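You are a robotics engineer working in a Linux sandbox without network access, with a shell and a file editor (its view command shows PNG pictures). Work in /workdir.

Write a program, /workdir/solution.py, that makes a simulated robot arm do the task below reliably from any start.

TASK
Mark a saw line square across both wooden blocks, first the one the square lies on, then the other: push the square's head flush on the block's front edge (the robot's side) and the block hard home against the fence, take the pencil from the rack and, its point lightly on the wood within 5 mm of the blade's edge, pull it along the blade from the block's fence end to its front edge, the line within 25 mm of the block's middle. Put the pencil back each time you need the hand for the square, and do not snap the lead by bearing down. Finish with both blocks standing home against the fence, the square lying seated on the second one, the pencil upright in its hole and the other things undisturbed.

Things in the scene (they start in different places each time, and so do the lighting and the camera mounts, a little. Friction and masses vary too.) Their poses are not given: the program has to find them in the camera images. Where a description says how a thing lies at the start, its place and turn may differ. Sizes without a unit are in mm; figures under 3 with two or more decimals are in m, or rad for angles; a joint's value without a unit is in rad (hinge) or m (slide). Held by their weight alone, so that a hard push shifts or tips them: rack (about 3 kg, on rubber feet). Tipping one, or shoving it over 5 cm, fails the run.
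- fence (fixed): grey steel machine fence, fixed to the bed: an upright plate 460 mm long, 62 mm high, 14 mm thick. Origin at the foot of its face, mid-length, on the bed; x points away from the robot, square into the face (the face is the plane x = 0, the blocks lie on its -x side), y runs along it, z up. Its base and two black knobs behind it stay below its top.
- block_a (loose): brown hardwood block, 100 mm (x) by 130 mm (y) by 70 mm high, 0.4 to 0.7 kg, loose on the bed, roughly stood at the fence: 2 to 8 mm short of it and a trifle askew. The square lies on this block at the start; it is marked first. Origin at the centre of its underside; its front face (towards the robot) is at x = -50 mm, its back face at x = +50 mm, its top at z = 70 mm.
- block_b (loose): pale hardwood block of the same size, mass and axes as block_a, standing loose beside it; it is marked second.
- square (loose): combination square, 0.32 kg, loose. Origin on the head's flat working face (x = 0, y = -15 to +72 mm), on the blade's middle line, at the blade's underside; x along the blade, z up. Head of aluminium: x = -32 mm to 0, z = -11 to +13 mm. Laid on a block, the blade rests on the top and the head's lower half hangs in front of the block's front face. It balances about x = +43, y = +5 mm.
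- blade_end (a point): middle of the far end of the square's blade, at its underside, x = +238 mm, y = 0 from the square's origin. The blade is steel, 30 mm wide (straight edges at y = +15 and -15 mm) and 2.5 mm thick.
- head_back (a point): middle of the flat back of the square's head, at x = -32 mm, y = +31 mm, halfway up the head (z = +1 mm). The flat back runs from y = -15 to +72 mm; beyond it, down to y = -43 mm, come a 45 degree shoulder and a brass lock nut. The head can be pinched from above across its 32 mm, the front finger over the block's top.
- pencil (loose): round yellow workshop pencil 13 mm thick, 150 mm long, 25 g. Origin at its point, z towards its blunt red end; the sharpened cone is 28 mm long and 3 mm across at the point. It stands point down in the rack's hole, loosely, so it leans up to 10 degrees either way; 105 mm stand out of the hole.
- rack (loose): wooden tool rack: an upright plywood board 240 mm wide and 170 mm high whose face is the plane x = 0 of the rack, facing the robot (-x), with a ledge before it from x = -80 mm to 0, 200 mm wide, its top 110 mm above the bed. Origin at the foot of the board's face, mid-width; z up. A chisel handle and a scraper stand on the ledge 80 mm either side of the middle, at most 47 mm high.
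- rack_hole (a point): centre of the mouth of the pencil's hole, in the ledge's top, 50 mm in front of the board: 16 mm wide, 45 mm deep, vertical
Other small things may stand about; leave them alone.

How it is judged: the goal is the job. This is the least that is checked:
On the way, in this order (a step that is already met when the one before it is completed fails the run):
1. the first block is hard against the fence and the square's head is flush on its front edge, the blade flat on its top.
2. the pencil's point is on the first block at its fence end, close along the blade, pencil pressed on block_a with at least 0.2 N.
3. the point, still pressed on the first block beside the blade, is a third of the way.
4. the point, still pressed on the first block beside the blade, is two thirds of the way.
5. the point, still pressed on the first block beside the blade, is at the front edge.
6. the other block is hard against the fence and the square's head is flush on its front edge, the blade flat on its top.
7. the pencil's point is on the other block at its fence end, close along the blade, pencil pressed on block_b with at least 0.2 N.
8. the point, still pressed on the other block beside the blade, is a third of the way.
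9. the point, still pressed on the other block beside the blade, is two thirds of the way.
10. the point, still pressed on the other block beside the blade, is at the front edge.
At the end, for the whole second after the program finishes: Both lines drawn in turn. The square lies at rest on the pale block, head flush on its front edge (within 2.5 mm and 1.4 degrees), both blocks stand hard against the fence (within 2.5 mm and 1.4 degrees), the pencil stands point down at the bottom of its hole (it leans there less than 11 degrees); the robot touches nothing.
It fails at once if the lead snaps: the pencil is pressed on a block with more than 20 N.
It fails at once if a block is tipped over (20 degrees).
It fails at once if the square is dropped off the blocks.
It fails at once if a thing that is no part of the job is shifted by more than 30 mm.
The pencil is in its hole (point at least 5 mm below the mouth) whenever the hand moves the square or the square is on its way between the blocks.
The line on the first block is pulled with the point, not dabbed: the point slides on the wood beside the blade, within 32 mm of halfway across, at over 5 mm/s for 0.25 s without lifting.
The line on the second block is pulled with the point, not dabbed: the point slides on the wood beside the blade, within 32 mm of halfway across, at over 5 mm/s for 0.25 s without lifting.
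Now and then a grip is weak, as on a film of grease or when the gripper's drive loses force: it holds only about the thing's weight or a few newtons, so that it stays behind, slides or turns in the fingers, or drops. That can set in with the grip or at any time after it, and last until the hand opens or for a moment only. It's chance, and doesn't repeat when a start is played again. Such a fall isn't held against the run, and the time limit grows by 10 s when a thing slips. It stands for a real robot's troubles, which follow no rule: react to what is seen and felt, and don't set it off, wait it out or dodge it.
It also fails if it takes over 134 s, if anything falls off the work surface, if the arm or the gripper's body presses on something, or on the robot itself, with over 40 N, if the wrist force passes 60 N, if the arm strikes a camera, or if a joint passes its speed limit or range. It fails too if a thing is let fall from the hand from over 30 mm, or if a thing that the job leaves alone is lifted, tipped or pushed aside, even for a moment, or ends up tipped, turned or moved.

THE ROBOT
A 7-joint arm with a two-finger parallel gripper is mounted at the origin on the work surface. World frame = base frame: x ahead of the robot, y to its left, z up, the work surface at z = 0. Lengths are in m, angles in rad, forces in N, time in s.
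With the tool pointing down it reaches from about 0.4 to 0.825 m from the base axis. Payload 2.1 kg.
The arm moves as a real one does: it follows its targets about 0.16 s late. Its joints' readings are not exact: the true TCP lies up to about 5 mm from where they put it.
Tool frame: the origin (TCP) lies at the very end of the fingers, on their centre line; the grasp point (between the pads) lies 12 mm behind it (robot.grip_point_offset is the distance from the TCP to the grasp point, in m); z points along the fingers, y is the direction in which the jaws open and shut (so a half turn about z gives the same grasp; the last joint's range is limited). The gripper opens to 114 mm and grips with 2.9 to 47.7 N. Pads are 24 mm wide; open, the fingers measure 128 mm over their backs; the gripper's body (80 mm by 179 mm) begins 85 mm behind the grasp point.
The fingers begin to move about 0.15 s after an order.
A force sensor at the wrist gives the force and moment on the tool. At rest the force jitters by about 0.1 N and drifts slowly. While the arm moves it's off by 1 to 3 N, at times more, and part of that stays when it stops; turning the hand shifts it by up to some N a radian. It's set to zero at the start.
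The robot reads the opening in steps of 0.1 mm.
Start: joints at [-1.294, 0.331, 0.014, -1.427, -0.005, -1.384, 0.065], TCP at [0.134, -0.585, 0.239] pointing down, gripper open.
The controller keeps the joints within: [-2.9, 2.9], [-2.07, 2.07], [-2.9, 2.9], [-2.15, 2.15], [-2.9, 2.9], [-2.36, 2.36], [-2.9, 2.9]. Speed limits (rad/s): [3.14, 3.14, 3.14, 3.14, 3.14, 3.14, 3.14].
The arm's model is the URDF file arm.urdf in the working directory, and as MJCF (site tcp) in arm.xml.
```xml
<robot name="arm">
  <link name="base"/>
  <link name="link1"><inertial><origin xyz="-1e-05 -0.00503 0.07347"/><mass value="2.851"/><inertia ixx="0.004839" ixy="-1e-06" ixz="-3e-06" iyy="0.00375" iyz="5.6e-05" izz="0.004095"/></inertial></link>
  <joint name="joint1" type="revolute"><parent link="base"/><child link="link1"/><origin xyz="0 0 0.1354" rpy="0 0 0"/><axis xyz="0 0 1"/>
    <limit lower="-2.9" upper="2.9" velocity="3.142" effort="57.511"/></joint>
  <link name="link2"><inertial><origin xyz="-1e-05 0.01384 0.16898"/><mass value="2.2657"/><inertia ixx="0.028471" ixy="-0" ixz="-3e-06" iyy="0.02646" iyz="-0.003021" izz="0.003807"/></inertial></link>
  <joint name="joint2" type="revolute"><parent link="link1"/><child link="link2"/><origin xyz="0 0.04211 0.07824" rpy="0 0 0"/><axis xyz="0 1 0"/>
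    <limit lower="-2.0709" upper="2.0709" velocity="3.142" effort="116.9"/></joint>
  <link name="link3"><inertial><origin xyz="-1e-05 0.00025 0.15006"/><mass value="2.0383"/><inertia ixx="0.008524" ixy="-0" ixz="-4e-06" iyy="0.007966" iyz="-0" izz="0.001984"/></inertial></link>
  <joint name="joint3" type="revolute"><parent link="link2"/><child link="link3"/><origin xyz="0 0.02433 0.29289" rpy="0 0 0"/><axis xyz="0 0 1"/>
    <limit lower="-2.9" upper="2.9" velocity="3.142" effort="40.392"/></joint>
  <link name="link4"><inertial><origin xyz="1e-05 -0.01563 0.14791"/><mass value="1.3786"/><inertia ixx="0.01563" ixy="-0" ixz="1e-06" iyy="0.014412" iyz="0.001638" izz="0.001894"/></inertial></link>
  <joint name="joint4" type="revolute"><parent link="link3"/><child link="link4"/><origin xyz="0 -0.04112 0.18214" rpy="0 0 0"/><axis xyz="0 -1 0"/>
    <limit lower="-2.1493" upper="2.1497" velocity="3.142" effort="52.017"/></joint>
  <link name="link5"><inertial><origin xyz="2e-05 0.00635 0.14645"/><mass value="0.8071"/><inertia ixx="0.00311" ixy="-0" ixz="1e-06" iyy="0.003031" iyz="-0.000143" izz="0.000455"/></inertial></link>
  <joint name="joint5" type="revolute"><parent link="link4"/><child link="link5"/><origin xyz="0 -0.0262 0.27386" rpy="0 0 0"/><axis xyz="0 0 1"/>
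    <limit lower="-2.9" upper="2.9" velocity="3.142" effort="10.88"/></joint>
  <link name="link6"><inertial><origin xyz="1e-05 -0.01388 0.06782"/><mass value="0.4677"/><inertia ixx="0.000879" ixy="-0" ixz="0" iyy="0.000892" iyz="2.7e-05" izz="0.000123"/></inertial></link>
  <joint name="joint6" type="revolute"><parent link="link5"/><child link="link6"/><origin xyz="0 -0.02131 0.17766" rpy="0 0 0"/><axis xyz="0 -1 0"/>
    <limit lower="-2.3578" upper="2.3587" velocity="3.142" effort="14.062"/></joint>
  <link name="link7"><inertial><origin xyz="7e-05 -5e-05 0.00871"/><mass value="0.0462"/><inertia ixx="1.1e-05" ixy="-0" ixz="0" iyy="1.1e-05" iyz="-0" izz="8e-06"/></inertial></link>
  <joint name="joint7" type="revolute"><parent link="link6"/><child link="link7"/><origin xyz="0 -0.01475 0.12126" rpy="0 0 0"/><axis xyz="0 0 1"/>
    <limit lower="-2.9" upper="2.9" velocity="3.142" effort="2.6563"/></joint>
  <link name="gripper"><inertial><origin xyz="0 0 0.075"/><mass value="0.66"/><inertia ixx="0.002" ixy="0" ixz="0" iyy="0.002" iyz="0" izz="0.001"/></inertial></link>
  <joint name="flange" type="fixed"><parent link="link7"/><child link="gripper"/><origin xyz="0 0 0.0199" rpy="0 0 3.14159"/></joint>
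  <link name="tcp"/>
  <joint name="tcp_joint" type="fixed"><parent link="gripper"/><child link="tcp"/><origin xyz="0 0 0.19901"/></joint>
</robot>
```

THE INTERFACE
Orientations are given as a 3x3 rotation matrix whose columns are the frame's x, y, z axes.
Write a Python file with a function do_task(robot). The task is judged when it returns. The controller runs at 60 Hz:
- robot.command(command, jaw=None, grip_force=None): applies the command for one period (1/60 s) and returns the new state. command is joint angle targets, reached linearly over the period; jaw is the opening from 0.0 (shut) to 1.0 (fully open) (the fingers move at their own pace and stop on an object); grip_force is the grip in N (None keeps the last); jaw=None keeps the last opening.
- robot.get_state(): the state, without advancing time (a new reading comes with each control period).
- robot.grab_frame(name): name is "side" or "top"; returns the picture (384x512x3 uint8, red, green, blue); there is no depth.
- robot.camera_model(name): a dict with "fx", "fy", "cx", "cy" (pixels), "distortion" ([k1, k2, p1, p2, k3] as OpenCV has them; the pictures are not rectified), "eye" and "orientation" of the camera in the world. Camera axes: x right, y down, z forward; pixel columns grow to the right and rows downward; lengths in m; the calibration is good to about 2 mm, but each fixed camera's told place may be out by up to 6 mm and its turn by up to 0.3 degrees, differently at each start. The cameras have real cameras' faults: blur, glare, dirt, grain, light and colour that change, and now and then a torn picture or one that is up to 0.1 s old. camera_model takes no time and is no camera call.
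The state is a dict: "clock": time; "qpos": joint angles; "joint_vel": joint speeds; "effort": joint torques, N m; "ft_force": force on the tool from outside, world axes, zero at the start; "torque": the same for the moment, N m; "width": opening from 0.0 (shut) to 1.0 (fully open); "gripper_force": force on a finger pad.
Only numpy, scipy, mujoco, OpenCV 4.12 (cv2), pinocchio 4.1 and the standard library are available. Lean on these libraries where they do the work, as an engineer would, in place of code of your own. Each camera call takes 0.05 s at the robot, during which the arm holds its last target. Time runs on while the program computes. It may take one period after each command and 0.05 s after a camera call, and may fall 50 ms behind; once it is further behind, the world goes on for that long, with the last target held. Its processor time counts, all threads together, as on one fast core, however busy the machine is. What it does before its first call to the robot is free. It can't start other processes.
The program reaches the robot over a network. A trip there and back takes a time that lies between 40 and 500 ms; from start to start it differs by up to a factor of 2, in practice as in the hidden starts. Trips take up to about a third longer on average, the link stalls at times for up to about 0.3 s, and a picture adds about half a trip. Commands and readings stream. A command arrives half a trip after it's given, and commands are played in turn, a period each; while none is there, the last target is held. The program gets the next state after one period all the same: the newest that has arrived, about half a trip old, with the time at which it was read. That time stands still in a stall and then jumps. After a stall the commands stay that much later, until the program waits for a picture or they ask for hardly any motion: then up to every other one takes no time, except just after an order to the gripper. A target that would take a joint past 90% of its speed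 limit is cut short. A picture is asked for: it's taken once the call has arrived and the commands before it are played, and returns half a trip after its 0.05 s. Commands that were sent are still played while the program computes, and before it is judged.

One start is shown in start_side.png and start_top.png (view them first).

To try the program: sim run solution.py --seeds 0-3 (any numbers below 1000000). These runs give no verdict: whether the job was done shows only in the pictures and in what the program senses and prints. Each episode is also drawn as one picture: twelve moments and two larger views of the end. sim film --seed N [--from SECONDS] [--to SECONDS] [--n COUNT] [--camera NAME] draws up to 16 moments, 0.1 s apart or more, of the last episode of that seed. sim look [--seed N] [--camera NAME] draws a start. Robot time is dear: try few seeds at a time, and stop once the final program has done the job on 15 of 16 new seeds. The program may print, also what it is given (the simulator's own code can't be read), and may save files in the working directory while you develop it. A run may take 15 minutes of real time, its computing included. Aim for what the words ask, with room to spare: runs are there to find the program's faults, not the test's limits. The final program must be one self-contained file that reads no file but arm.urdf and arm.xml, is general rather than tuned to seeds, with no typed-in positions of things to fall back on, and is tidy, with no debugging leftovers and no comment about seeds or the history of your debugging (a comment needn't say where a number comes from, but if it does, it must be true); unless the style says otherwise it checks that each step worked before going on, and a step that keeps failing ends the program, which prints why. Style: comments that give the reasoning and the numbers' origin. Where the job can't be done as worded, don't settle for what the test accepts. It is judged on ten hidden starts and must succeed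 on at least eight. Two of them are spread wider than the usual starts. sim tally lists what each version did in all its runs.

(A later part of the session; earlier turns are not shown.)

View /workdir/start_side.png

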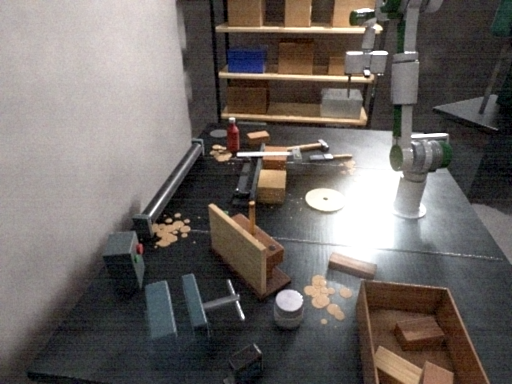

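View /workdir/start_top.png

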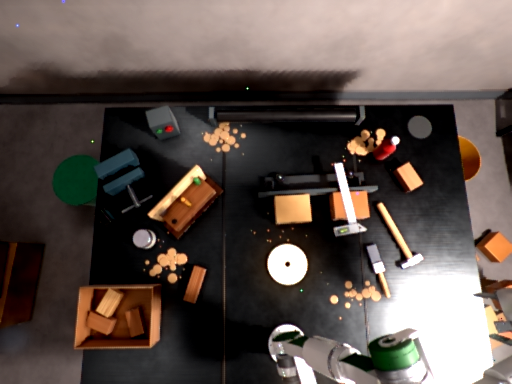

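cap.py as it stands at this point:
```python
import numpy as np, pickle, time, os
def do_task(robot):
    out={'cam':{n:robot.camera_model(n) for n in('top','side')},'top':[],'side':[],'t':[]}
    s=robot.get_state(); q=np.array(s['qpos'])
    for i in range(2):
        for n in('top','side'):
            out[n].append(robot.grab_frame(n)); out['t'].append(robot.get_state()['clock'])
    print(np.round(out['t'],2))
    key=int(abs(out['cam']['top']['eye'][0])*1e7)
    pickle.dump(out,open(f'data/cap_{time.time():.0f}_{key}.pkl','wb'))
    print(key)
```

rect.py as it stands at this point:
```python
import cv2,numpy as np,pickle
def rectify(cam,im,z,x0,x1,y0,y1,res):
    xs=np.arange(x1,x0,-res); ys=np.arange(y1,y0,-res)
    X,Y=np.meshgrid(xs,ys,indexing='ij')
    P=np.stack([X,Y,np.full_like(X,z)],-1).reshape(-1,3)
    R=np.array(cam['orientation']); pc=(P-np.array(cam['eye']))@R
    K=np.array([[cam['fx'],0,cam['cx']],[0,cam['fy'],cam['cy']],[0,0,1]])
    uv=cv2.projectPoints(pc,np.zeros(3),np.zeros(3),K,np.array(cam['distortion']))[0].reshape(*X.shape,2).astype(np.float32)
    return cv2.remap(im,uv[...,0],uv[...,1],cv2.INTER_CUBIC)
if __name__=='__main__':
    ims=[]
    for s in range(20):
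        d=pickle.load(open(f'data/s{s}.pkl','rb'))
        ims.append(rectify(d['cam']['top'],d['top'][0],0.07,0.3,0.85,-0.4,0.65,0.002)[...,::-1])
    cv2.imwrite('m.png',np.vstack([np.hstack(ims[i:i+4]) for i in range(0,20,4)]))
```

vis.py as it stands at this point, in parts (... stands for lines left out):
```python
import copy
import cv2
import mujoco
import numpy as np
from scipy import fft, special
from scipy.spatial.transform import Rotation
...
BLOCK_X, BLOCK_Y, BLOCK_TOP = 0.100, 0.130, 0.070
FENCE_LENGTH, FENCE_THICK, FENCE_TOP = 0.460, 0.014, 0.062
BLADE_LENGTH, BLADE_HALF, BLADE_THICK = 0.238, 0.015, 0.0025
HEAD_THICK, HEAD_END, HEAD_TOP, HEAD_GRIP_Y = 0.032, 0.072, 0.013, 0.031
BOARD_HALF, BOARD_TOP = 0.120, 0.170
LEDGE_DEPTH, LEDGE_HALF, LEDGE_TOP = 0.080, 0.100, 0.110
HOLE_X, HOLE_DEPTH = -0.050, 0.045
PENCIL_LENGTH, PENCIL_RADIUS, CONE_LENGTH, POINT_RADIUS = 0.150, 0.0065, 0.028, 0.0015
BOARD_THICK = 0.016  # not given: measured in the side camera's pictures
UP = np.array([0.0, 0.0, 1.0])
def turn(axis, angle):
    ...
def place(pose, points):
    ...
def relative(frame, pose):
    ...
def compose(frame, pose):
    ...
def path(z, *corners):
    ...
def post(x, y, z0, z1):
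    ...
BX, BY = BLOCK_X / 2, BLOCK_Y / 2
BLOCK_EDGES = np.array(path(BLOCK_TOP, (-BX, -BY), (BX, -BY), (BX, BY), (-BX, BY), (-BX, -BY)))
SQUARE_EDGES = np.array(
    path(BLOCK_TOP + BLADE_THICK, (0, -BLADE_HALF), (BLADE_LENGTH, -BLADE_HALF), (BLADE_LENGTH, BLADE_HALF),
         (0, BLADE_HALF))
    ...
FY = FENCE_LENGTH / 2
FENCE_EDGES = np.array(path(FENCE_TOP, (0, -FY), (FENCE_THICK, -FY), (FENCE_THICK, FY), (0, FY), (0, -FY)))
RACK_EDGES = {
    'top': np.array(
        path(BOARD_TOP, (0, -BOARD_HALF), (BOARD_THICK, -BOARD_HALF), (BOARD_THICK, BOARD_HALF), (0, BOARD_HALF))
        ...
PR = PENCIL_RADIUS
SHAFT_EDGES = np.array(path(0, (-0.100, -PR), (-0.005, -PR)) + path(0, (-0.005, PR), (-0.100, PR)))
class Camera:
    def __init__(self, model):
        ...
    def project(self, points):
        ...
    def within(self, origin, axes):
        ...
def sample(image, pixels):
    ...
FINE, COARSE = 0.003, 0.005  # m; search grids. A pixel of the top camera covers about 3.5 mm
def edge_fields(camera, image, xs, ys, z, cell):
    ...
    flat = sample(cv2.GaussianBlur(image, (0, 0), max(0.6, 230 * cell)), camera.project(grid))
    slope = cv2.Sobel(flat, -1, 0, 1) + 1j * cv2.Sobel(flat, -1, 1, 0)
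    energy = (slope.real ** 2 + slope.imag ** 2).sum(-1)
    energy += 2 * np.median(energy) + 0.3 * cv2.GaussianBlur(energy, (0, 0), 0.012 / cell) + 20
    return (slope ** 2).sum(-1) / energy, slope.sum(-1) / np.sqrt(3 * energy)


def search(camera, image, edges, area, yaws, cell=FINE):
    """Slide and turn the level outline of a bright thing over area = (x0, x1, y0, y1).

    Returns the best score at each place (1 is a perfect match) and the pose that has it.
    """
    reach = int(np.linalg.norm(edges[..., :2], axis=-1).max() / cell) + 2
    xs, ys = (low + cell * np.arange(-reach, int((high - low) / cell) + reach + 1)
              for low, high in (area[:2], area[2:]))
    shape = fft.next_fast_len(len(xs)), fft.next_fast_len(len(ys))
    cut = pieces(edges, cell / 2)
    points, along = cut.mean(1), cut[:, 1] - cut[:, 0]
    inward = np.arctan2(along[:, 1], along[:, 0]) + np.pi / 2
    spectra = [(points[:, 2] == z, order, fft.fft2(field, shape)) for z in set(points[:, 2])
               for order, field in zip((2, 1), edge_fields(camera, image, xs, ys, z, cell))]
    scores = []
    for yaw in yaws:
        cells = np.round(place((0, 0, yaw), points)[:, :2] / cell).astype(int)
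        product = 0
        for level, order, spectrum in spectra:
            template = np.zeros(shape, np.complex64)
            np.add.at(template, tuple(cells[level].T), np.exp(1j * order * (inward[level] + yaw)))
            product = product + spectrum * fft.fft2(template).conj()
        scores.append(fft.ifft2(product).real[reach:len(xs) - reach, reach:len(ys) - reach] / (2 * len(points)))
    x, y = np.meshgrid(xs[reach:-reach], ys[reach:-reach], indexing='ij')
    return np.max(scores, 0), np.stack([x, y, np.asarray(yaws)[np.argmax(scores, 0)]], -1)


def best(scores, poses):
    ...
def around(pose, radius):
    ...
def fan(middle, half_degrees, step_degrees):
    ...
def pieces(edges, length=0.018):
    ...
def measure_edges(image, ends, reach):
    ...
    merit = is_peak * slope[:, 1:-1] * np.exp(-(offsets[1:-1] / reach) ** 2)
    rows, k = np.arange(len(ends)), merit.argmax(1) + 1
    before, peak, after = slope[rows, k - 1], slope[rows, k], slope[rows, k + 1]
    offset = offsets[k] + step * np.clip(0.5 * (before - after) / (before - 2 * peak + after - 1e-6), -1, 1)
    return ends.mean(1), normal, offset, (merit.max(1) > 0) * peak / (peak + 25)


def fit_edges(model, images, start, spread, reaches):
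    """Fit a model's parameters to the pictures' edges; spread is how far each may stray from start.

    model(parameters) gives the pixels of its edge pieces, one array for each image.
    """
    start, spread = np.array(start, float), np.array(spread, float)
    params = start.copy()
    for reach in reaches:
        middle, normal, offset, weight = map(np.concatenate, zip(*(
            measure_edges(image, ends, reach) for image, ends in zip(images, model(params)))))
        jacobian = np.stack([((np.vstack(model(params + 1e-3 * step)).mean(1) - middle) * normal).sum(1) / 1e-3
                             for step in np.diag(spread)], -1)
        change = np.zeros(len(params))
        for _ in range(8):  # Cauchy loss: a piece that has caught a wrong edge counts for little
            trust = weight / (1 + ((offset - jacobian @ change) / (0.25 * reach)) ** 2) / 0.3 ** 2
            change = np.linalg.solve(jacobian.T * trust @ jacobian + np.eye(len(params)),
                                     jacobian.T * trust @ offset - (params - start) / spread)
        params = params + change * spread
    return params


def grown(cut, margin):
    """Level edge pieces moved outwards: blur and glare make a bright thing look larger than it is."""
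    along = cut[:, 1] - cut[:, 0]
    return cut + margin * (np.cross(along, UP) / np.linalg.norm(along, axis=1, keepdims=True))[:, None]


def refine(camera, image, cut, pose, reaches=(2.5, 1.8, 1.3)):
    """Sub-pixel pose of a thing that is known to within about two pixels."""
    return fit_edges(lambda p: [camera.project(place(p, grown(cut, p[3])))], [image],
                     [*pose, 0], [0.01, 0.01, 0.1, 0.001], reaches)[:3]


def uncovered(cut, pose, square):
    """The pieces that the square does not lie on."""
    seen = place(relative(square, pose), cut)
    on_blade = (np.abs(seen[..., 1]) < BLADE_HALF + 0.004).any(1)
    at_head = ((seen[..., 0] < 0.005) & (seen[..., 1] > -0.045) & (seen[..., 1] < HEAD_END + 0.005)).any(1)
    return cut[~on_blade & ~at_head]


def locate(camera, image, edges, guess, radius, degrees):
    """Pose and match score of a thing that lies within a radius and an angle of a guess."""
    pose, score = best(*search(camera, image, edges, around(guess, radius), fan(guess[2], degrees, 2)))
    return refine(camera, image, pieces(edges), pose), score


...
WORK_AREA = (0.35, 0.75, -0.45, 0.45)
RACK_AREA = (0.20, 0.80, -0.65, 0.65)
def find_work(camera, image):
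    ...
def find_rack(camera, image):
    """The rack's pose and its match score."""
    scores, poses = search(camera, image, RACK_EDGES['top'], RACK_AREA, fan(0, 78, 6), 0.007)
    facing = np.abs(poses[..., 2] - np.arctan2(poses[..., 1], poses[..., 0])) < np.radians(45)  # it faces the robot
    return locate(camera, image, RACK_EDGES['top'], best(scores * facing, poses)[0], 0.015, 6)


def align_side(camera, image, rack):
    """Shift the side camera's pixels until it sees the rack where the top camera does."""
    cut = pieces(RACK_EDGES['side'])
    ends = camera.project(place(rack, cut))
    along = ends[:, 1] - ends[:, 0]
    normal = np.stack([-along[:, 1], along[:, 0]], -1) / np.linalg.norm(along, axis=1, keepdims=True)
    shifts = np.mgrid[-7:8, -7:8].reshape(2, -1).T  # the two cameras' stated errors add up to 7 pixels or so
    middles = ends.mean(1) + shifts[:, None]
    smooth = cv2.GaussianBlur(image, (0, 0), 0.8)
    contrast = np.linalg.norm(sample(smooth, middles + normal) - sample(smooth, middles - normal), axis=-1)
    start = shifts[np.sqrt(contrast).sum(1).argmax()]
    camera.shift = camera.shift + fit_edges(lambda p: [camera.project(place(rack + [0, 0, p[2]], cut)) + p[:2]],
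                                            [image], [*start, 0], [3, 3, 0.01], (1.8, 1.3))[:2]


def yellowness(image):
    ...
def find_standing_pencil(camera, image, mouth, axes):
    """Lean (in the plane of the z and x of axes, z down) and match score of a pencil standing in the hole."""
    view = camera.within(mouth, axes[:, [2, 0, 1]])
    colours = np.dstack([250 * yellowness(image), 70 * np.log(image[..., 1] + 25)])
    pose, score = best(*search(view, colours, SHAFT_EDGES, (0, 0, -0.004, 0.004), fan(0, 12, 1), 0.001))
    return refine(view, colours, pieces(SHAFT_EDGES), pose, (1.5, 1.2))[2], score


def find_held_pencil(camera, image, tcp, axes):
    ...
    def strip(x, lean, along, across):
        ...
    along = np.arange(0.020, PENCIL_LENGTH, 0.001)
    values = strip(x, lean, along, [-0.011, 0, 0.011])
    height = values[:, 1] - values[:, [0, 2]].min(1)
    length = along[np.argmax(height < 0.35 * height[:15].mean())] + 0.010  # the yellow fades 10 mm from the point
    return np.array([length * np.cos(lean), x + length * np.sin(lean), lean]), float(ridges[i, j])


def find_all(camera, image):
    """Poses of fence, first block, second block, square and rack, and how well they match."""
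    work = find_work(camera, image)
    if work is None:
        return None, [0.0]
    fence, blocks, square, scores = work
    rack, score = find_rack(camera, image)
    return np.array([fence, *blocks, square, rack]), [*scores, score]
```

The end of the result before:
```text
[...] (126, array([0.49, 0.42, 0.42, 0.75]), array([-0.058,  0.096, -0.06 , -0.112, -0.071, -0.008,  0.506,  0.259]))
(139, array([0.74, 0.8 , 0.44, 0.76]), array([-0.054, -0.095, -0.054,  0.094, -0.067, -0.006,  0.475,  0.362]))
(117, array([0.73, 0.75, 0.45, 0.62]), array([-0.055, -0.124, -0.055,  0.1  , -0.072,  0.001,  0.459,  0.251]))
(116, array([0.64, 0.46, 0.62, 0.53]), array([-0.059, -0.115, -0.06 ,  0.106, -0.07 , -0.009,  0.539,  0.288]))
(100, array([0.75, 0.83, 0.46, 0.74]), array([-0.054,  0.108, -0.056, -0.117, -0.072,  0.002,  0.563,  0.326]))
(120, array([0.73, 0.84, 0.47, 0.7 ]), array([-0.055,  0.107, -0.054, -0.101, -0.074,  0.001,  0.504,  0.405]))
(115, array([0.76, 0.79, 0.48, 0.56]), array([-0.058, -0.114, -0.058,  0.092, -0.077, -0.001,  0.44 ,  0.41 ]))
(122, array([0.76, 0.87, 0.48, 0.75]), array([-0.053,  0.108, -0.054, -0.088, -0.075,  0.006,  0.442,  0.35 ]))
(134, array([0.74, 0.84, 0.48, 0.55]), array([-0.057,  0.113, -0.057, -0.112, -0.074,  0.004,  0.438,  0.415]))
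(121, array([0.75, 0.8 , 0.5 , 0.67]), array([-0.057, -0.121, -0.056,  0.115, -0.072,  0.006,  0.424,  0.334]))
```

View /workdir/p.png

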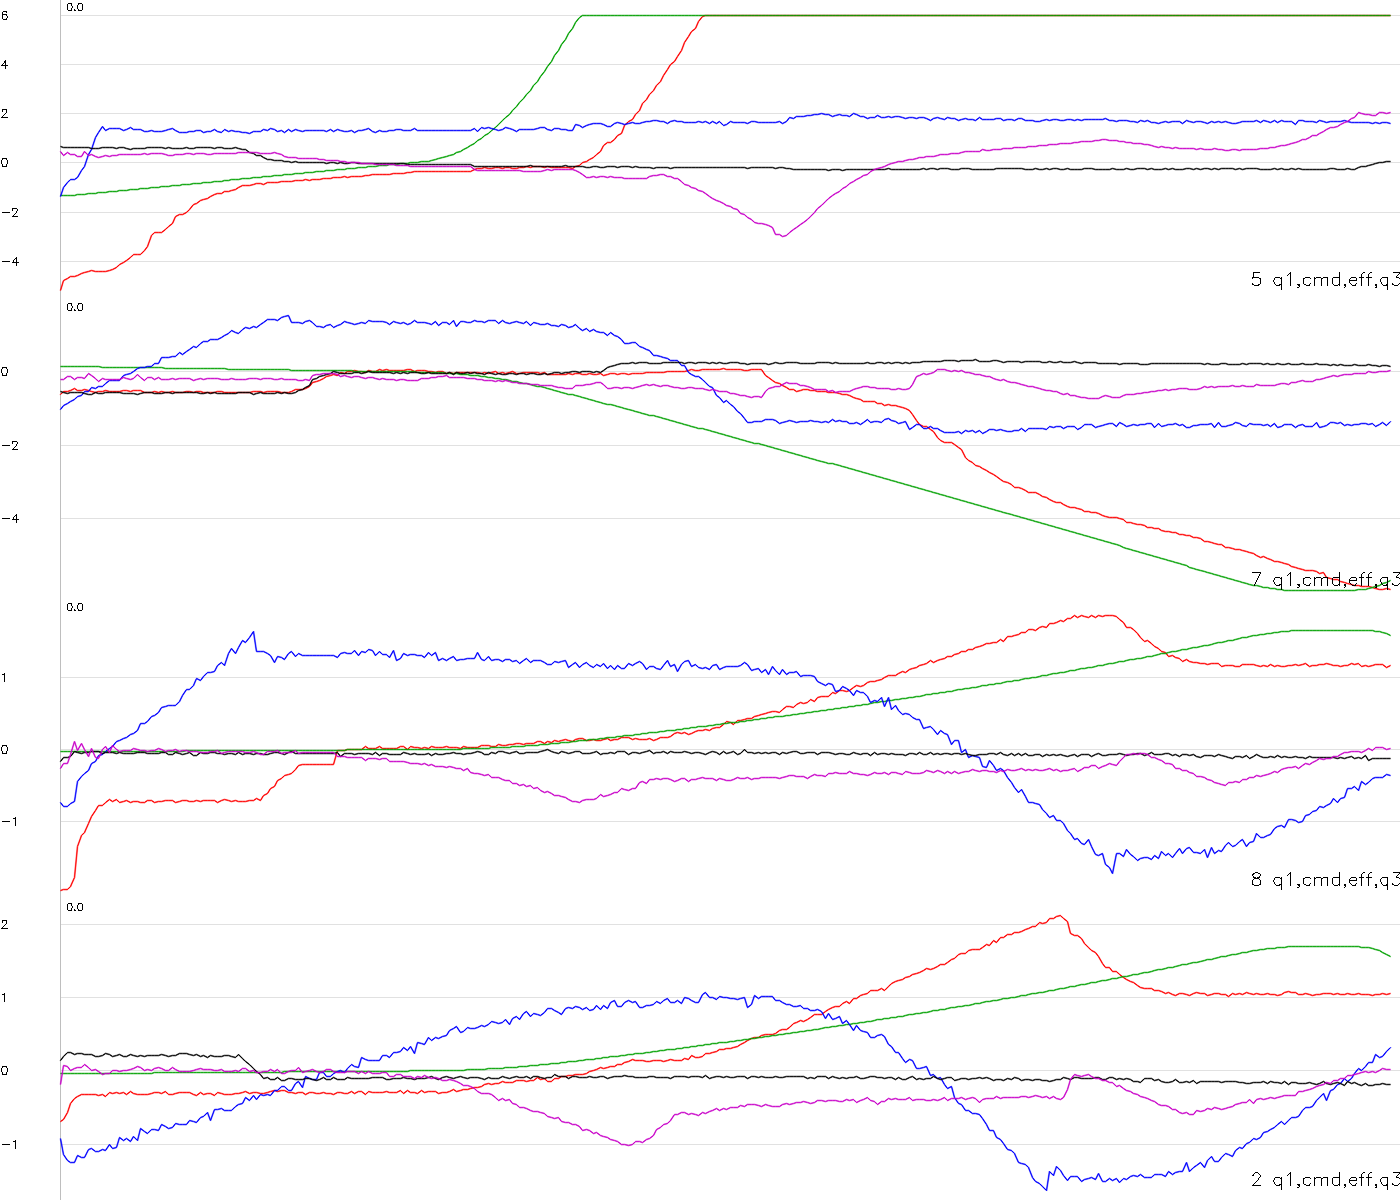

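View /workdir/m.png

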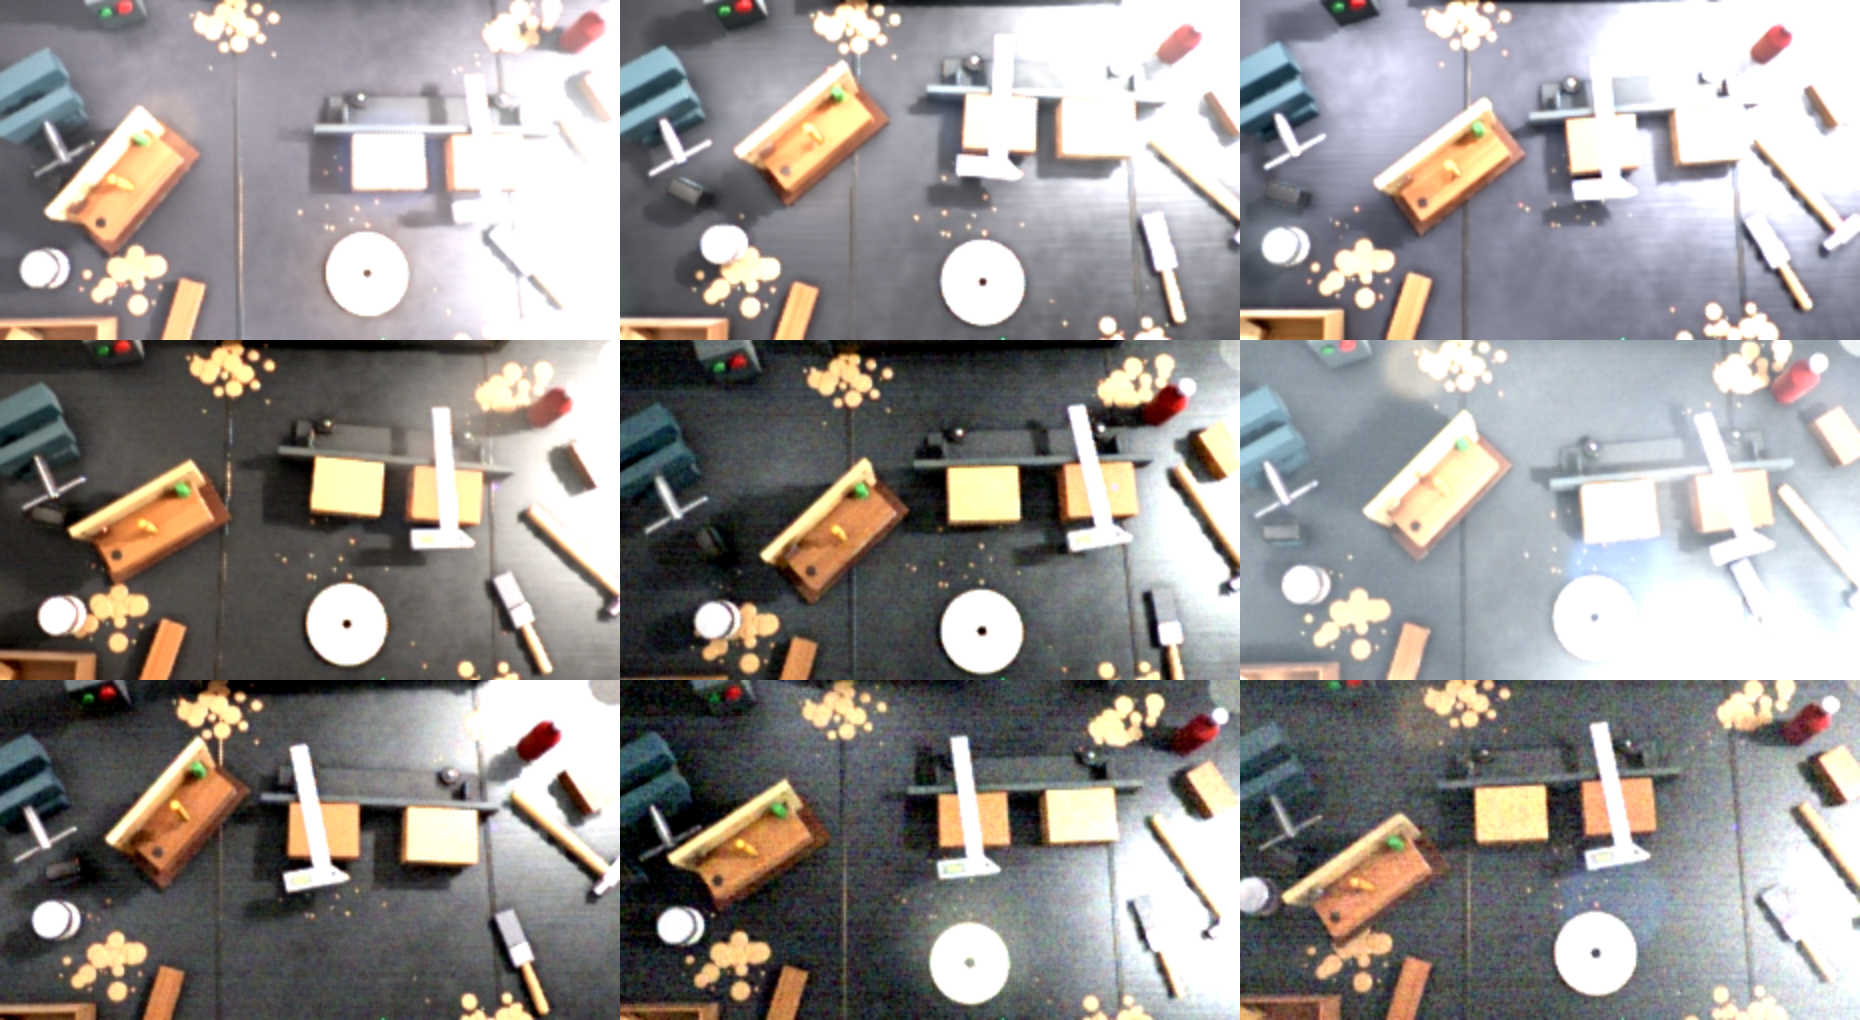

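```bash
cd /workdir; sed -i 's/range(2)/range(4)/' cap.py; sim run cap.py --seeds 11,118,119,126 > cap.log || cat cap.log; python - <<'E'
import re,glob,os,pickle
from vis import *
np.set_printoptions(suppress=True,linewidth=200)
txt=open('cap.log').read(); rows=[]
for s,k in re.findall(r'seed (\d+):.*?\]\n\s+(\d+)',txt,re.S):
    os.rename(glob.glob(f'data/cap_*_{k}.pkl')[0],f'data/s{s}.pkl'); d=pickle.load(open(f'data/s{s}.pkl','rb')); c=Camera(d['cam']['top'])
    for im in d['top']:
        p,sc=find_all(c,im.astype(np.float32)); U=[1e3,1e3,57.3]; print(s,np.round(sc,2),*([] if p is None else [np.round(x*U,1) for x in p]))
    rows.append(np.hstack([cv2.resize(d['top'][i][130:270,215:405,::-1],None,fx=3,fy=3,interpolation=2) for i in(0,3)]+[cv2.resize(d['side'][0][120:225,190:350,::-1],None,fx=4,fy=4,interpolation=2)]))
cv2.imwrite('m.png',np.vstack(rows))
E
```

View /workdir/m.png

```text
11 [0.62 0.36 0.37 0.49] [516.   59.   -3.7] [465.6 179.3  -4.5] [469.7 -39.4  -3.9] [390.2 177.9   2.7] [399.5 436.6  48.5]
11 [0.35 0.18 0.16 0.35] [641.  207.   -2.5] [583.  141.5  -8.8] [596.9 356.8   1. ] [549.5 179.   13. ] [400.5 437.5  49.4]
11 [0.59 0.37 0.4  0.46] [516.1  58.6  -3.7] [465.1 179.2  -4.5] [470.6 -37.9  -4.1] [390.3 178.4   2.6] [399.8 436.5  48.1]
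11 [0.46 0.28 0.16 0.41] [513.7  58.5  -3.9] [466.3 179.4  -5. ] [448.3 -32.8  -2.9] [391.8 178.6   3. ] [400.2 436.9  49.4]
118 [0.62 0.28 0.42 0.56] [552.3  24.6  -2.3] [490.9 -51.5  -2.2] [483.7 161.4   0.5] [ 425.6 -102.    -1.7] [487.2 459.5  48.6]
118 [0.62 0.28 0.42 0.56] [552.5  24.5  -2.4] [490.8 -51.5  -2.2] [483.9 161.6   0.5] [ 425.7 -102.2   -1.5] [487.2 459.5  48.6]
118 [0.62 0.27 0.41 0.56] [552.4  24.7  -2.4] [490.8 -51.6  -2.2] [483.4 161.6   0.7] [ 429.3 -106.1   -0.2] [487.2 459.5  48.6]
118 [0.63 0.28 0.42 0.56] [552.4  24.6  -2.3] [490.8 -51.5  -2.2] [483.2 161.6   0.6] [ 429.2 -106.    -0.5] [487.2 459.6  48.6]
119 [0.56 0.44 0.38 0.75] [ 631.8 -132.3   -2.8] [579.7 -36.4  -4.7] [ 569.  -216.9   -2.6] [509.9 -29.9  -4.9] [581.3 326.5  40.6]
119 [0.56 0.44 0.39 0.76] [ 631.8 -132.3   -2.8] [579.7 -36.4  -4.7] [ 569.1 -217.    -2.7] [509.9 -29.9  -4.9] [581.3 326.4  40.7]
119 [0.56 0.44 0.38 0.76] [ 631.9 -132.2   -2.7] [579.7 -36.4  -4.7] [ 569.  -216.9   -2.7] [509.9 -29.9  -4.9] [581.3 326.5  40.7]
119 [0.56 0.44 0.39 0.76] [ 631.8 -132.2   -2.8] [579.7 -36.5  -4.7] [ 569.1 -217.    -2.7] [509.9 -29.9  -4.9] [581.3 326.4  40.7]
126 [0.49 0.42 0.43 0.75] [ 594.2 -125.3    4.1] [529.5 -33.6   4.8] [ 543.7 -241.5    3.6] [458.9 -47.3   4. ] [509.1 269.6  37.6]
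126 [0.49 0.42 0.43 0.75] [ 594.2 -125.3    4.1] [529.5 -33.6   4.9] [ 543.7 -241.6    3.6] [458.8 -47.3   4. ] [509.1 269.6  37.6]
126 [0.49 0.42 0.43 0.75] [ 594.2 -125.3    4.1] [529.5 -33.6   4.9] [ 543.8 -241.5    3.8] [458.9 -47.3   4. ] [509.  269.7  37.6]
126 [0.49 0.42 0.43 0.75] [ 594.2 -125.3    4.1] [529.5 -33.6   4.9] [ 543.7 -241.6    3.6] [458.8 -47.3   4. ] [509.1 269.6  37.6]
```

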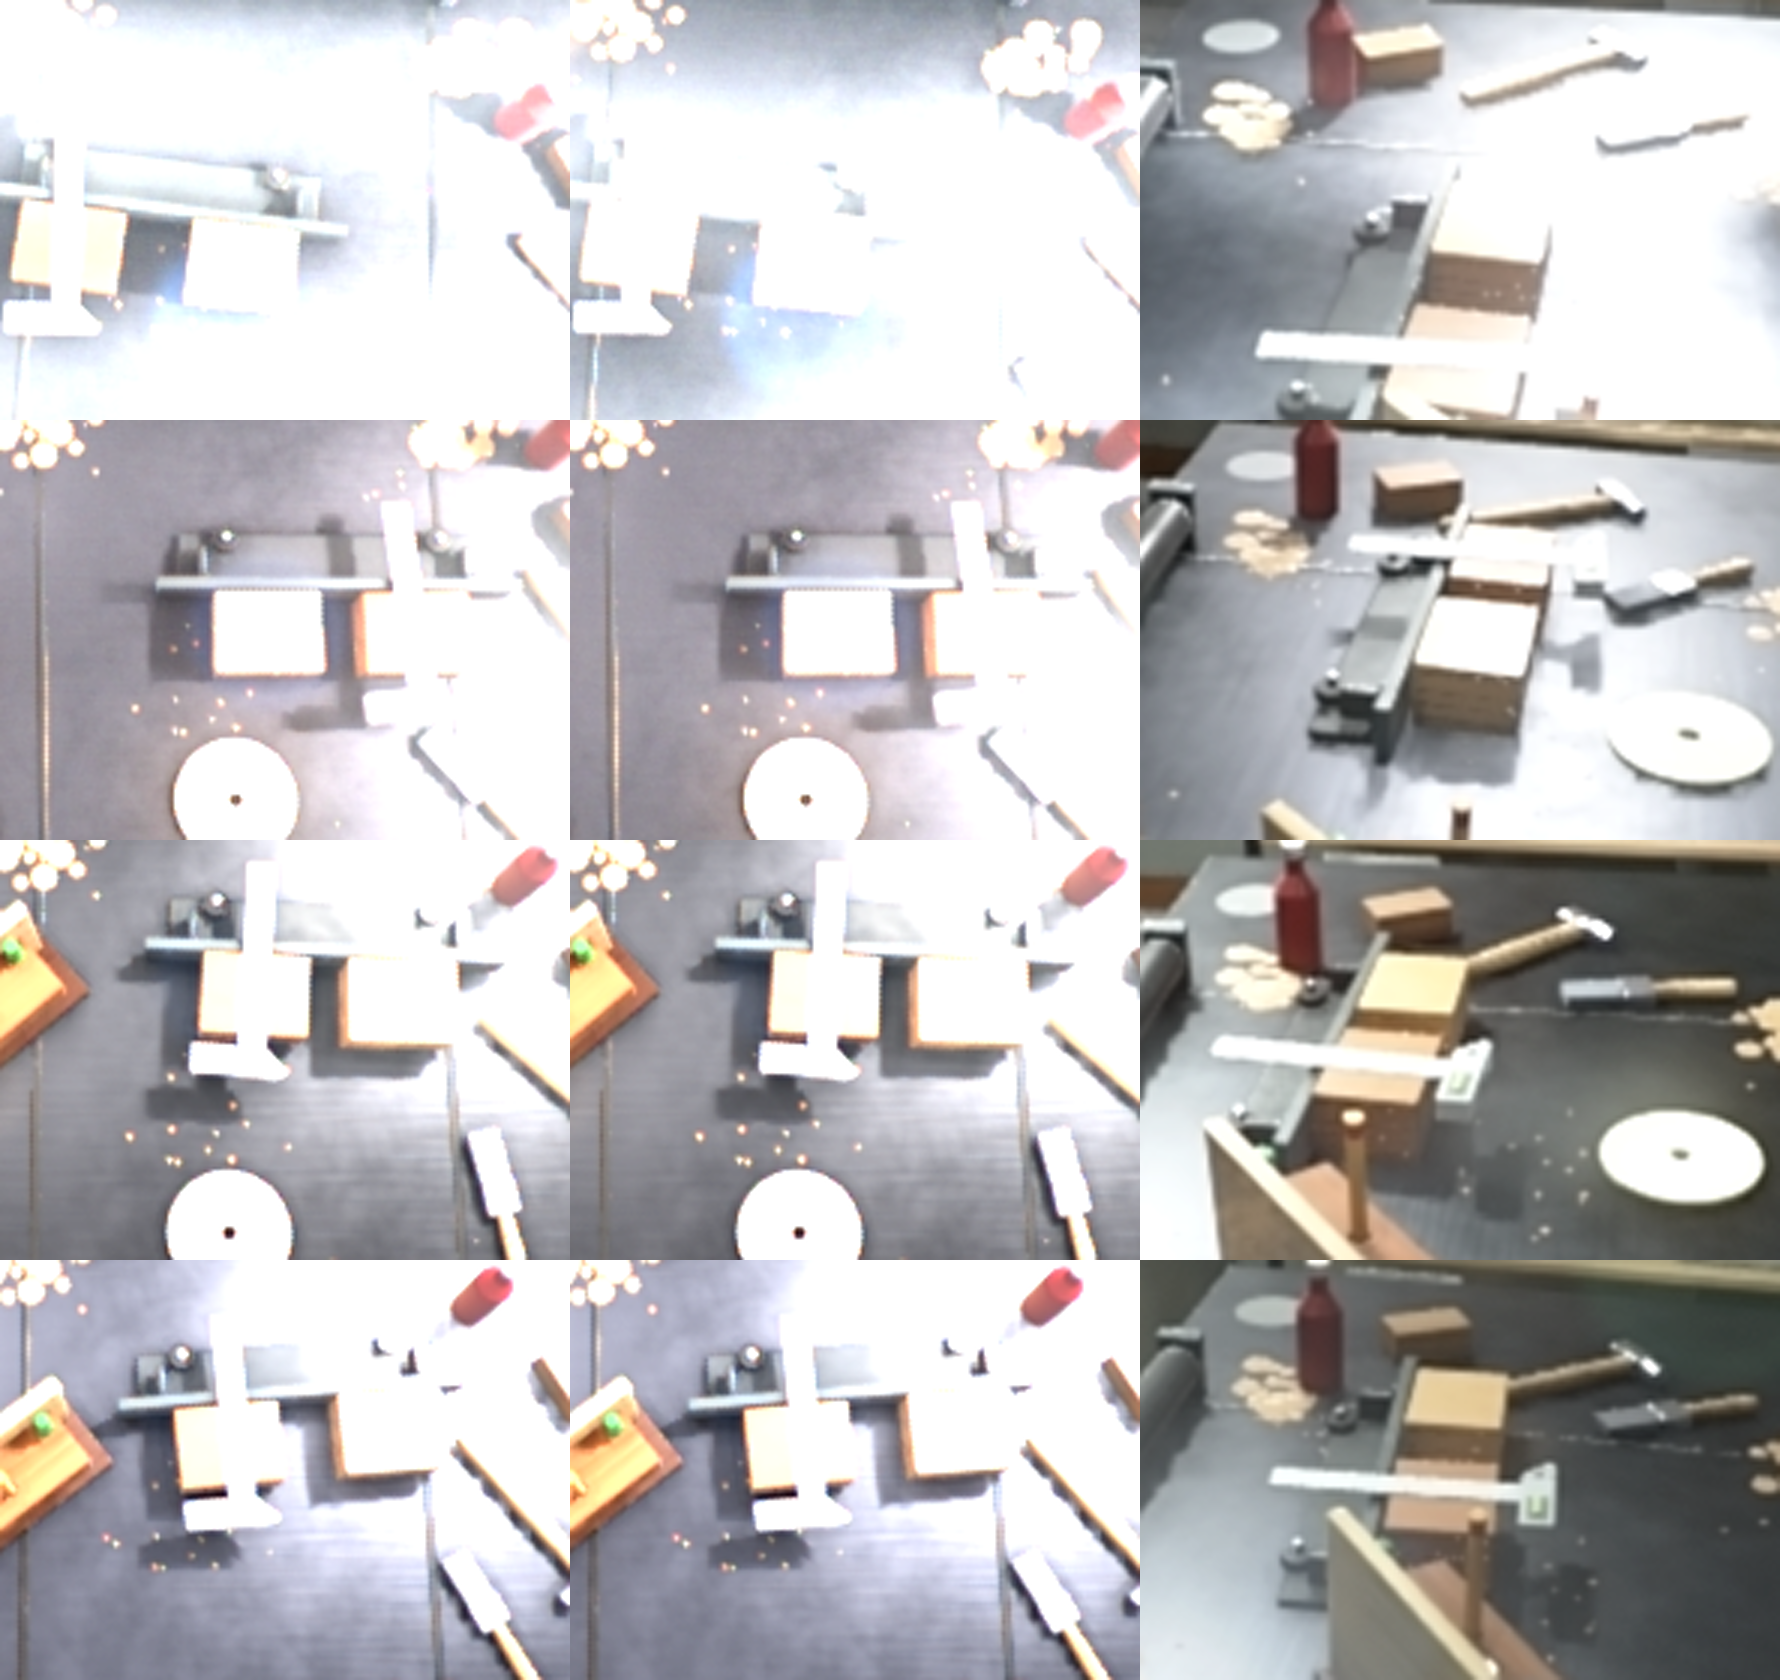

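```bash
cd /workdir; python - <<'E'
s=open('vis.py').read()
s=s.replace('''def search(camera, image, edges, area, yaws, cell=FINE):
    """Slide and turn the level outline of a bright thing over area = (x0, x1, y0, y1).
''','''def search(views, edges, area, yaws, cell=FINE):
    """Slide and turn the level outline of a bright thing over area = (x0, x1, y0, y1), in (camera, image) views.
''').replace('''    spectra = [(points[:, 2] == z, order, fft.fft2(field, shape)) for z in set(points[:, 2])
               for order, field in zip((2, 1), edge_fields(camera, image, xs, ys, z, cell))]
''','''    spectra = []
    for z in set(points[:, 2]):
        fields = np.mean([edge_fields(*view, xs, ys, z, cell) for view in views], 0)
        spectra += [(points[:, 2] == z, order, fft.fft2(field, shape)) for order, field in zip((2, 1), fields)]
''')
s=s.replace("def refine(camera, image, cut,","def refine(view, cut,").replace('''    return fit_edges(lambda p: [camera.project(place(p, grown(cut, p[3])))], [image],
                     [*pose, 0]''','''    camera, image = view
    return fit_edges(lambda p: camera.project(place(p, grown(cut, p[3]))), image,
                     [*pose, 0]''')
s=s.replace('''def fit_edges(model, images,''','def fit_edges(model, image,').replace('''    """Fit a model's parameters to the pictures' edges; spread is how far each may stray from start.

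    model(parameters) gives the pixels of its edge pieces, one array for each image.
    """''','''    """Fit a model, which gives its edge pieces' pixels, to a picture. Spread is how far each parameter may stray."""''').replace('''map(np.concatenate, zip(*(
            measure_edges(image, ends, reach) for image, ends in zip(images, model(params)))))''','measure_edges(image, model(params), reach)').replace("((np.vstack(model(params + 1e-3 * step)).mean(1)","((model(params + 1e-3 * step).mean(1)")
s=s.replace('''lambda p: [camera.project(place(rack + [0, 0, p[2]], cut)) + p[:2]],
                                            [image],''','''lambda p: camera.project(place(rack + [0, 0, p[2]], cut)) + p[:2],
                                            image,''')
s=s.replace('''    view = camera.within(mouth, axes[:, [2, 0, 1]])
    colours = np.dstack([250 * yellowness(image), 70 * np.log(image[..., 1] + 25)])
    pose, score = best(*search(view, colours,''','''    colours = np.dstack([250 * yellowness(image), 70 * np.log(image[..., 1] + 25)])
    view = camera.within(mouth, axes[:, [2, 0, 1]]), colours
    pose, score = best(*search([view],''').replace("refine(view, colours, pieces","refine(view, pieces")
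a=s.index('def locate('); b=s.index('def align_side')
s=s[:a]+'''def locate(view, edges, guess, radius, degrees):
    """Pose and match score of a thing that lies within a radius and an angle of a guess."""
    pose, score = best(*search([view], edges, around(guess, radius), fan(guess[2], degrees, 2)))
    return refine(view, pieces(edges), pose), score


def find_square(top, side, blocks, yaw, radius):
    """Which of the blocks the square is at, its pose and its match score."""
    found = [best(*search([top, top, side], SQUARE_EDGES, around(compose(block, (-BX - 0.015, 0, 0)), radius),
                          fan(yaw, 26, 2), COARSE)) for block in blocks]
    which = int(np.argmax([score for _, score in found]))
    return which, locate(top, SQUARE_EDGES, found[which][0], 0.006, 2)[0], found[which][1]


# Things lie where the arm can work on them: ahead of it, and at most 0.825 m out.
WORK_AREA = (0.35, 0.75, -0.45, 0.45)
RACK_AREA = (0.20, 0.80, -0.65, 0.65)


def find_work(top, side):
    """Poses of the fence, of both blocks in marking order and of the square, and their poorest match score.

    Glare can white out a block from above, so the side view has a third of the vote; the top view then measures.
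    """
    scores, poses = search([top, top, side], BLOCK_EDGES, WORK_AREA, fan(0, 20, 4), COARSE)
    peaks = (scores == cv2.dilate(scores, np.ones((9, 9)))).nonzero()
    order = np.argsort(-scores[peaks])[:15]
    found = list(zip(poses[peaks][order], scores[peaks][order]))
    pairs = [(s + t, a, b) for a, s in found for b, t in found  # side by side along a fence of known length
             if BLOCK_Y + 0.01 < relative(a, b)[1] < FENCE_LENGTH - BLOCK_Y and abs(relative(a, b)[0]) < 0.03
             and abs(a[2] - b[2]) < 0.15]
    if not pairs:
        return None, 0.0
    pair_score, right, left = max(pairs, key=lambda pair: pair[0])
    row = np.append((right + left)[:2] / 2, np.arctan2(right[0] - left[0], left[1] - right[1]))
    first, square, square_score = find_square(top, side, (right, left), row[2], 0.045)
    blocks = [refine(top, uncovered(pieces(BLOCK_EDGES), block, square), (*block[:2], row[2]))
              for block in ((right, left)[first], (right, left)[1 - first])]

    # The blocks stand 2 to 8 mm short of the fence, which tells its plate from the lines of its base.
    scores, poses = search([top], FENCE_EDGES, around(compose(row, (BX + 0.005, 0, 0)), 0.04), fan(row[2], 3.6, 0.6))
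    gaps = (poses[..., :2] - row[:2]) @ [np.cos(row[2]), np.sin(row[2])] - BX
    fence, fence_score = best(scores * (np.abs(gaps - 0.005) < 0.008), poses)
    cut = uncovered(pieces(FENCE_EDGES), fence, square)
    for block in blocks:  # the blocks hide the face's upper edge
        seen = place(relative(block, fence), cut)
        cut = cut[~((cut[:, :, 0] < 1e-6) & (np.abs(seen[..., 1]) < BY + 0.01)).any(1)]
    return np.array([refine(top, cut, fence), *blocks, square]), min(pair_score / 2, square_score, fence_score)


def find_rack(view):
    """The rack's pose and its match score."""
    scores, poses = search([view], RACK_EDGES['top'], RACK_AREA, fan(0, 78, 6), 0.007)
    facing = np.abs(poses[..., 2] - np.arctan2(poses[..., 1], poses[..., 0])) < np.radians(45)  # it faces the robot
    return locate(view, RACK_EDGES['top'], best(scores * facing, poses)[0], 0.015, 6)


'''+s[b:s.index('\n\ndef find_all')]
s=s.replace("    cut = pieces(RACK_EDGES['side'])\n","    camera.shift = np.zeros(2)\n    cut = pieces(RACK_EDGES['side'])\n").replace('''camera.shift = camera.shift + fit_edges(lambda p: camera.project(place(rack + [0, 0, p[2]], cut)) + p[:2],
                                            image,''','''camera.shift = fit_edges(lambda p: camera.project(place(rack + [0, 0, p[2]], cut)) + p[:2],
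                             image,''')
s=s.replace("fields = np.mean([edge_fields(*view, xs, ys, z, cell) for view in views], 0)","fields = np.average([edge_fields(*view, xs, ys, z, cell) for view in views], 0, [2, 1][:len(views)])").replace("[top, top, side]","[top, side]").replace('''    Returns the best score at each place (1 is a perfect match) and the pose that has it.''','''    Of two views the first counts double. Returns each place's best score (1 is perfect) and the pose that has it.''')
open('vis.py','w').write(s)
E
cat > tv.py <<'E'
import pickle,time,glob
from vis import *
np.set_printoptions(suppress=True,linewidth=200)
for s in [*range(20),118,119,126]:
    d=pickle.load(open(f'data/s{s}.pkl','rb')); T,S=Camera(d['cam']['top']),Camera(d['cam']['side'])
    for i in range(4 if s==11 else 1):
        t=time.process_time(); top=(T,d['top'][i].astype(np.float32)); side=(S,d['side'][0].astype(np.float32))
        r,rs=find_rack(top); align_side(*side,r); p,sc=find_work(top,side); U=[1e3,1e3,57.3]
        print(s,np.round(p[0]*U,1),*[np.round(relative(p[0],x)*U,1) for x in p[1:3]],np.round(relative(p[1],p[3])*U,1),round(sc,2),round(rs,2),S.shift.round(1),round(time.process_time()-t,2))
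E
OMP_NUM_THREADS=1 OPENBLAS_NUM_THREADS=1 python tv.py
```

```text
0 [605.3 -58.3   3.2] [-54.5  90.3   1.2] [ -54.8 -115.9    0.8] [-72.1  -5.7  11. ] 0.48 0.7 [2.9 1.2] 0.76
1 [ 561.2 -104.     3.6] [ -60.1 -119.1   -0.6] [-59.4 101.3   0.3] [-67.   -5.   -0.2] 0.51 0.58 [-1.2 -2.2] 1.06
2 [ 548.1 -161.    -3.4] [ -56.7 -101.5   -1.1] [-56.5 112.   -0.5] [-70.6  -2.1  11.8] 0.54 0.64 [-0.2  1.4] 0.87
3 [580.2 -46.1   0.7] [ -55.6 -115.7   -1.4] [-57.6 104.9  -0.1] [-71.3   3.5   2.2] 0.59 0.62 [0.3 0.6] 0.83
4 [597.  -97.9  -3.7] [ -54.8 -101.9   -0.7] [-55.6 102.2  -0.1] [-69.1   9.4  11.6] 0.5 0.65 [-1.6  1.2] 0.95
5 [602.2  53.   -2.1] [-57.5 101.7  -1.8] [-57.9 -88.4  -0.8] [-68.5   6.5   4. ] 0.67 0.62 [ 0.3 -0. ] 0.84
6 [554.9  -1.8  -0.7] [-54.7 110.4   0.5] [ -56.2 -114.5    0.7] [-67.6   7.3  -3. ] 0.49 0.64 [-0.2  1.5] 0.97
7 [622.3  38.8  -2. ] [ -55.3 -104.7    0.5] [-56.7 116.8  -0.6] [-72.6  -0.6  12.2] 0.55 0.74 [-2.  1.] 1.01
8 [ 599.4 -103.4    2. ] [-55.3 102.8  -0.1] [ -57.1 -104.8   -0.3] [-74.7   5.2   1.1] 0.53 0.62 [ 1.9 -1.3] 0.98
9 [602.2  11.5   3.2] [ -58.1 -104.9    0.5] [-57.5 105.2  -0.3] [-68.6   3.9   4. ] 0.56 0.54 [2.2 2.9] 0.75
10 [601.9 -38.4  -3.1] [-56.2 -89.9   1. ] [-55.9  94.7  -0.1] [-69.7   6.1  -0.8] 0.51 0.7 [0.3 1.9] 0.81
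11 [516.   59.   -3.7] [-58.1 116.8  -0.8] [ -56.9 -101.1   -0.6] [-75.   -7.4   7.3] 0.44 0.49 [-4.6 -1.6] 1.01
11 [509.3  60.2  -5.9] [-56.  113.9   0.6] [-54.2 -96.8   1.7] [-73.3  -7.8   8. ] 0.17 0.35 [-4.  -1.5] 0.81
11 [516.1  58.6  -3.7] [-58.7 117.1  -0.8] [-39.1 -99.3  -0.4] [-74.5  -6.7   7.2] 0.44 0.46 [-4.5 -1.6] 1.09
11 [513.7  58.5  -3.9] [-55.6 117.4  -1.1] [-59.1 -95.5   1.1] [-74.1  -7.3   8. ] 0.16 0.41 [-4.2 -1.4] 0.88
12 [ 581.5 -133.     1.5] [-57.2 106.4  -0.7] [-57.6 -91.6   0.1] [-69.3   3.8  -1.3] 0.53 0.58 [-0.3 -0.5] 1.05
13 [ 604.2 -102.8   -1.9] [-55.3 -90.3  -1.4] [-59.3 118.7   1. ] [-72.9   5.7   5.1] 0.56 0.68 [ 2.5 -0.9] 0.67
14 [584.5 -66.9   2.9] [-58.  106.4   0.2] [ -58.2 -103.4   -0.5] [-68.1  -3.7   1.4] 0.63 0.62 [-1.6 -1.8] 0.73
15 [585.1  37.3  -3.7] [-56.3  94.7  -0.3] [-56.8 -89.8   1.2] [-67.8 -10.5   3.3] 0.62 0.71 [1.1 0.6] 0.6
16 [ 606.4 -181.1    2.3] [-58.5 107.1   0.1] [-57.7 -90.6  -0.1] [-73.6  -4.8   2.2] 0.59 0.62 [-2.4 -0.8] 0.8
17 [585.  -35.1  -1.1] [-57.4 100.7   0.3] [ -55.6 -119.8    1.2] [-67.1   6.    5.8] 0.56 0.77 [-1.7 -2.9] 0.95
18 [ 576.9 -112.5   -3.4] [-55.5 106.6  -0.3] [ -61.  -116.3    1.6] [-67.4   7.8   8.7] 0.57 0.57 [0.4 1.5] 0.79
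19 [ 595.8 -124.9   -0.5] [-57.3 110.7  -0.8] [ -55.4 -100.2   -0.3] [-75.2  -4.   -1.4] 0.55 0.76 [-0.7 -1.5] 1.12
118 [ 544.5 -147.4   -2.5] [-56.7 -79.9   1.2] [-57.6  92.4   0.6] [-71.4 -13.7   4.4] 0.36 0.56 [-0.8 -1.9] 0.99
119 [ 631.8 -132.3   -2.8] [-56.7  93.2  -1.9] [-58.6 -87.6   0.1] [-70.1   0.7  -0.2] 0.38 0.75 [1. 1.] 0.66
126 [ 593.7 -114.5    4.2] [-58.   85.4   0.8] [ -59.1 -123.1   -0.5] [-71.8  -7.7  -1. ] 0.43 0.75 [ 0.8 -0.5] 0.88
```

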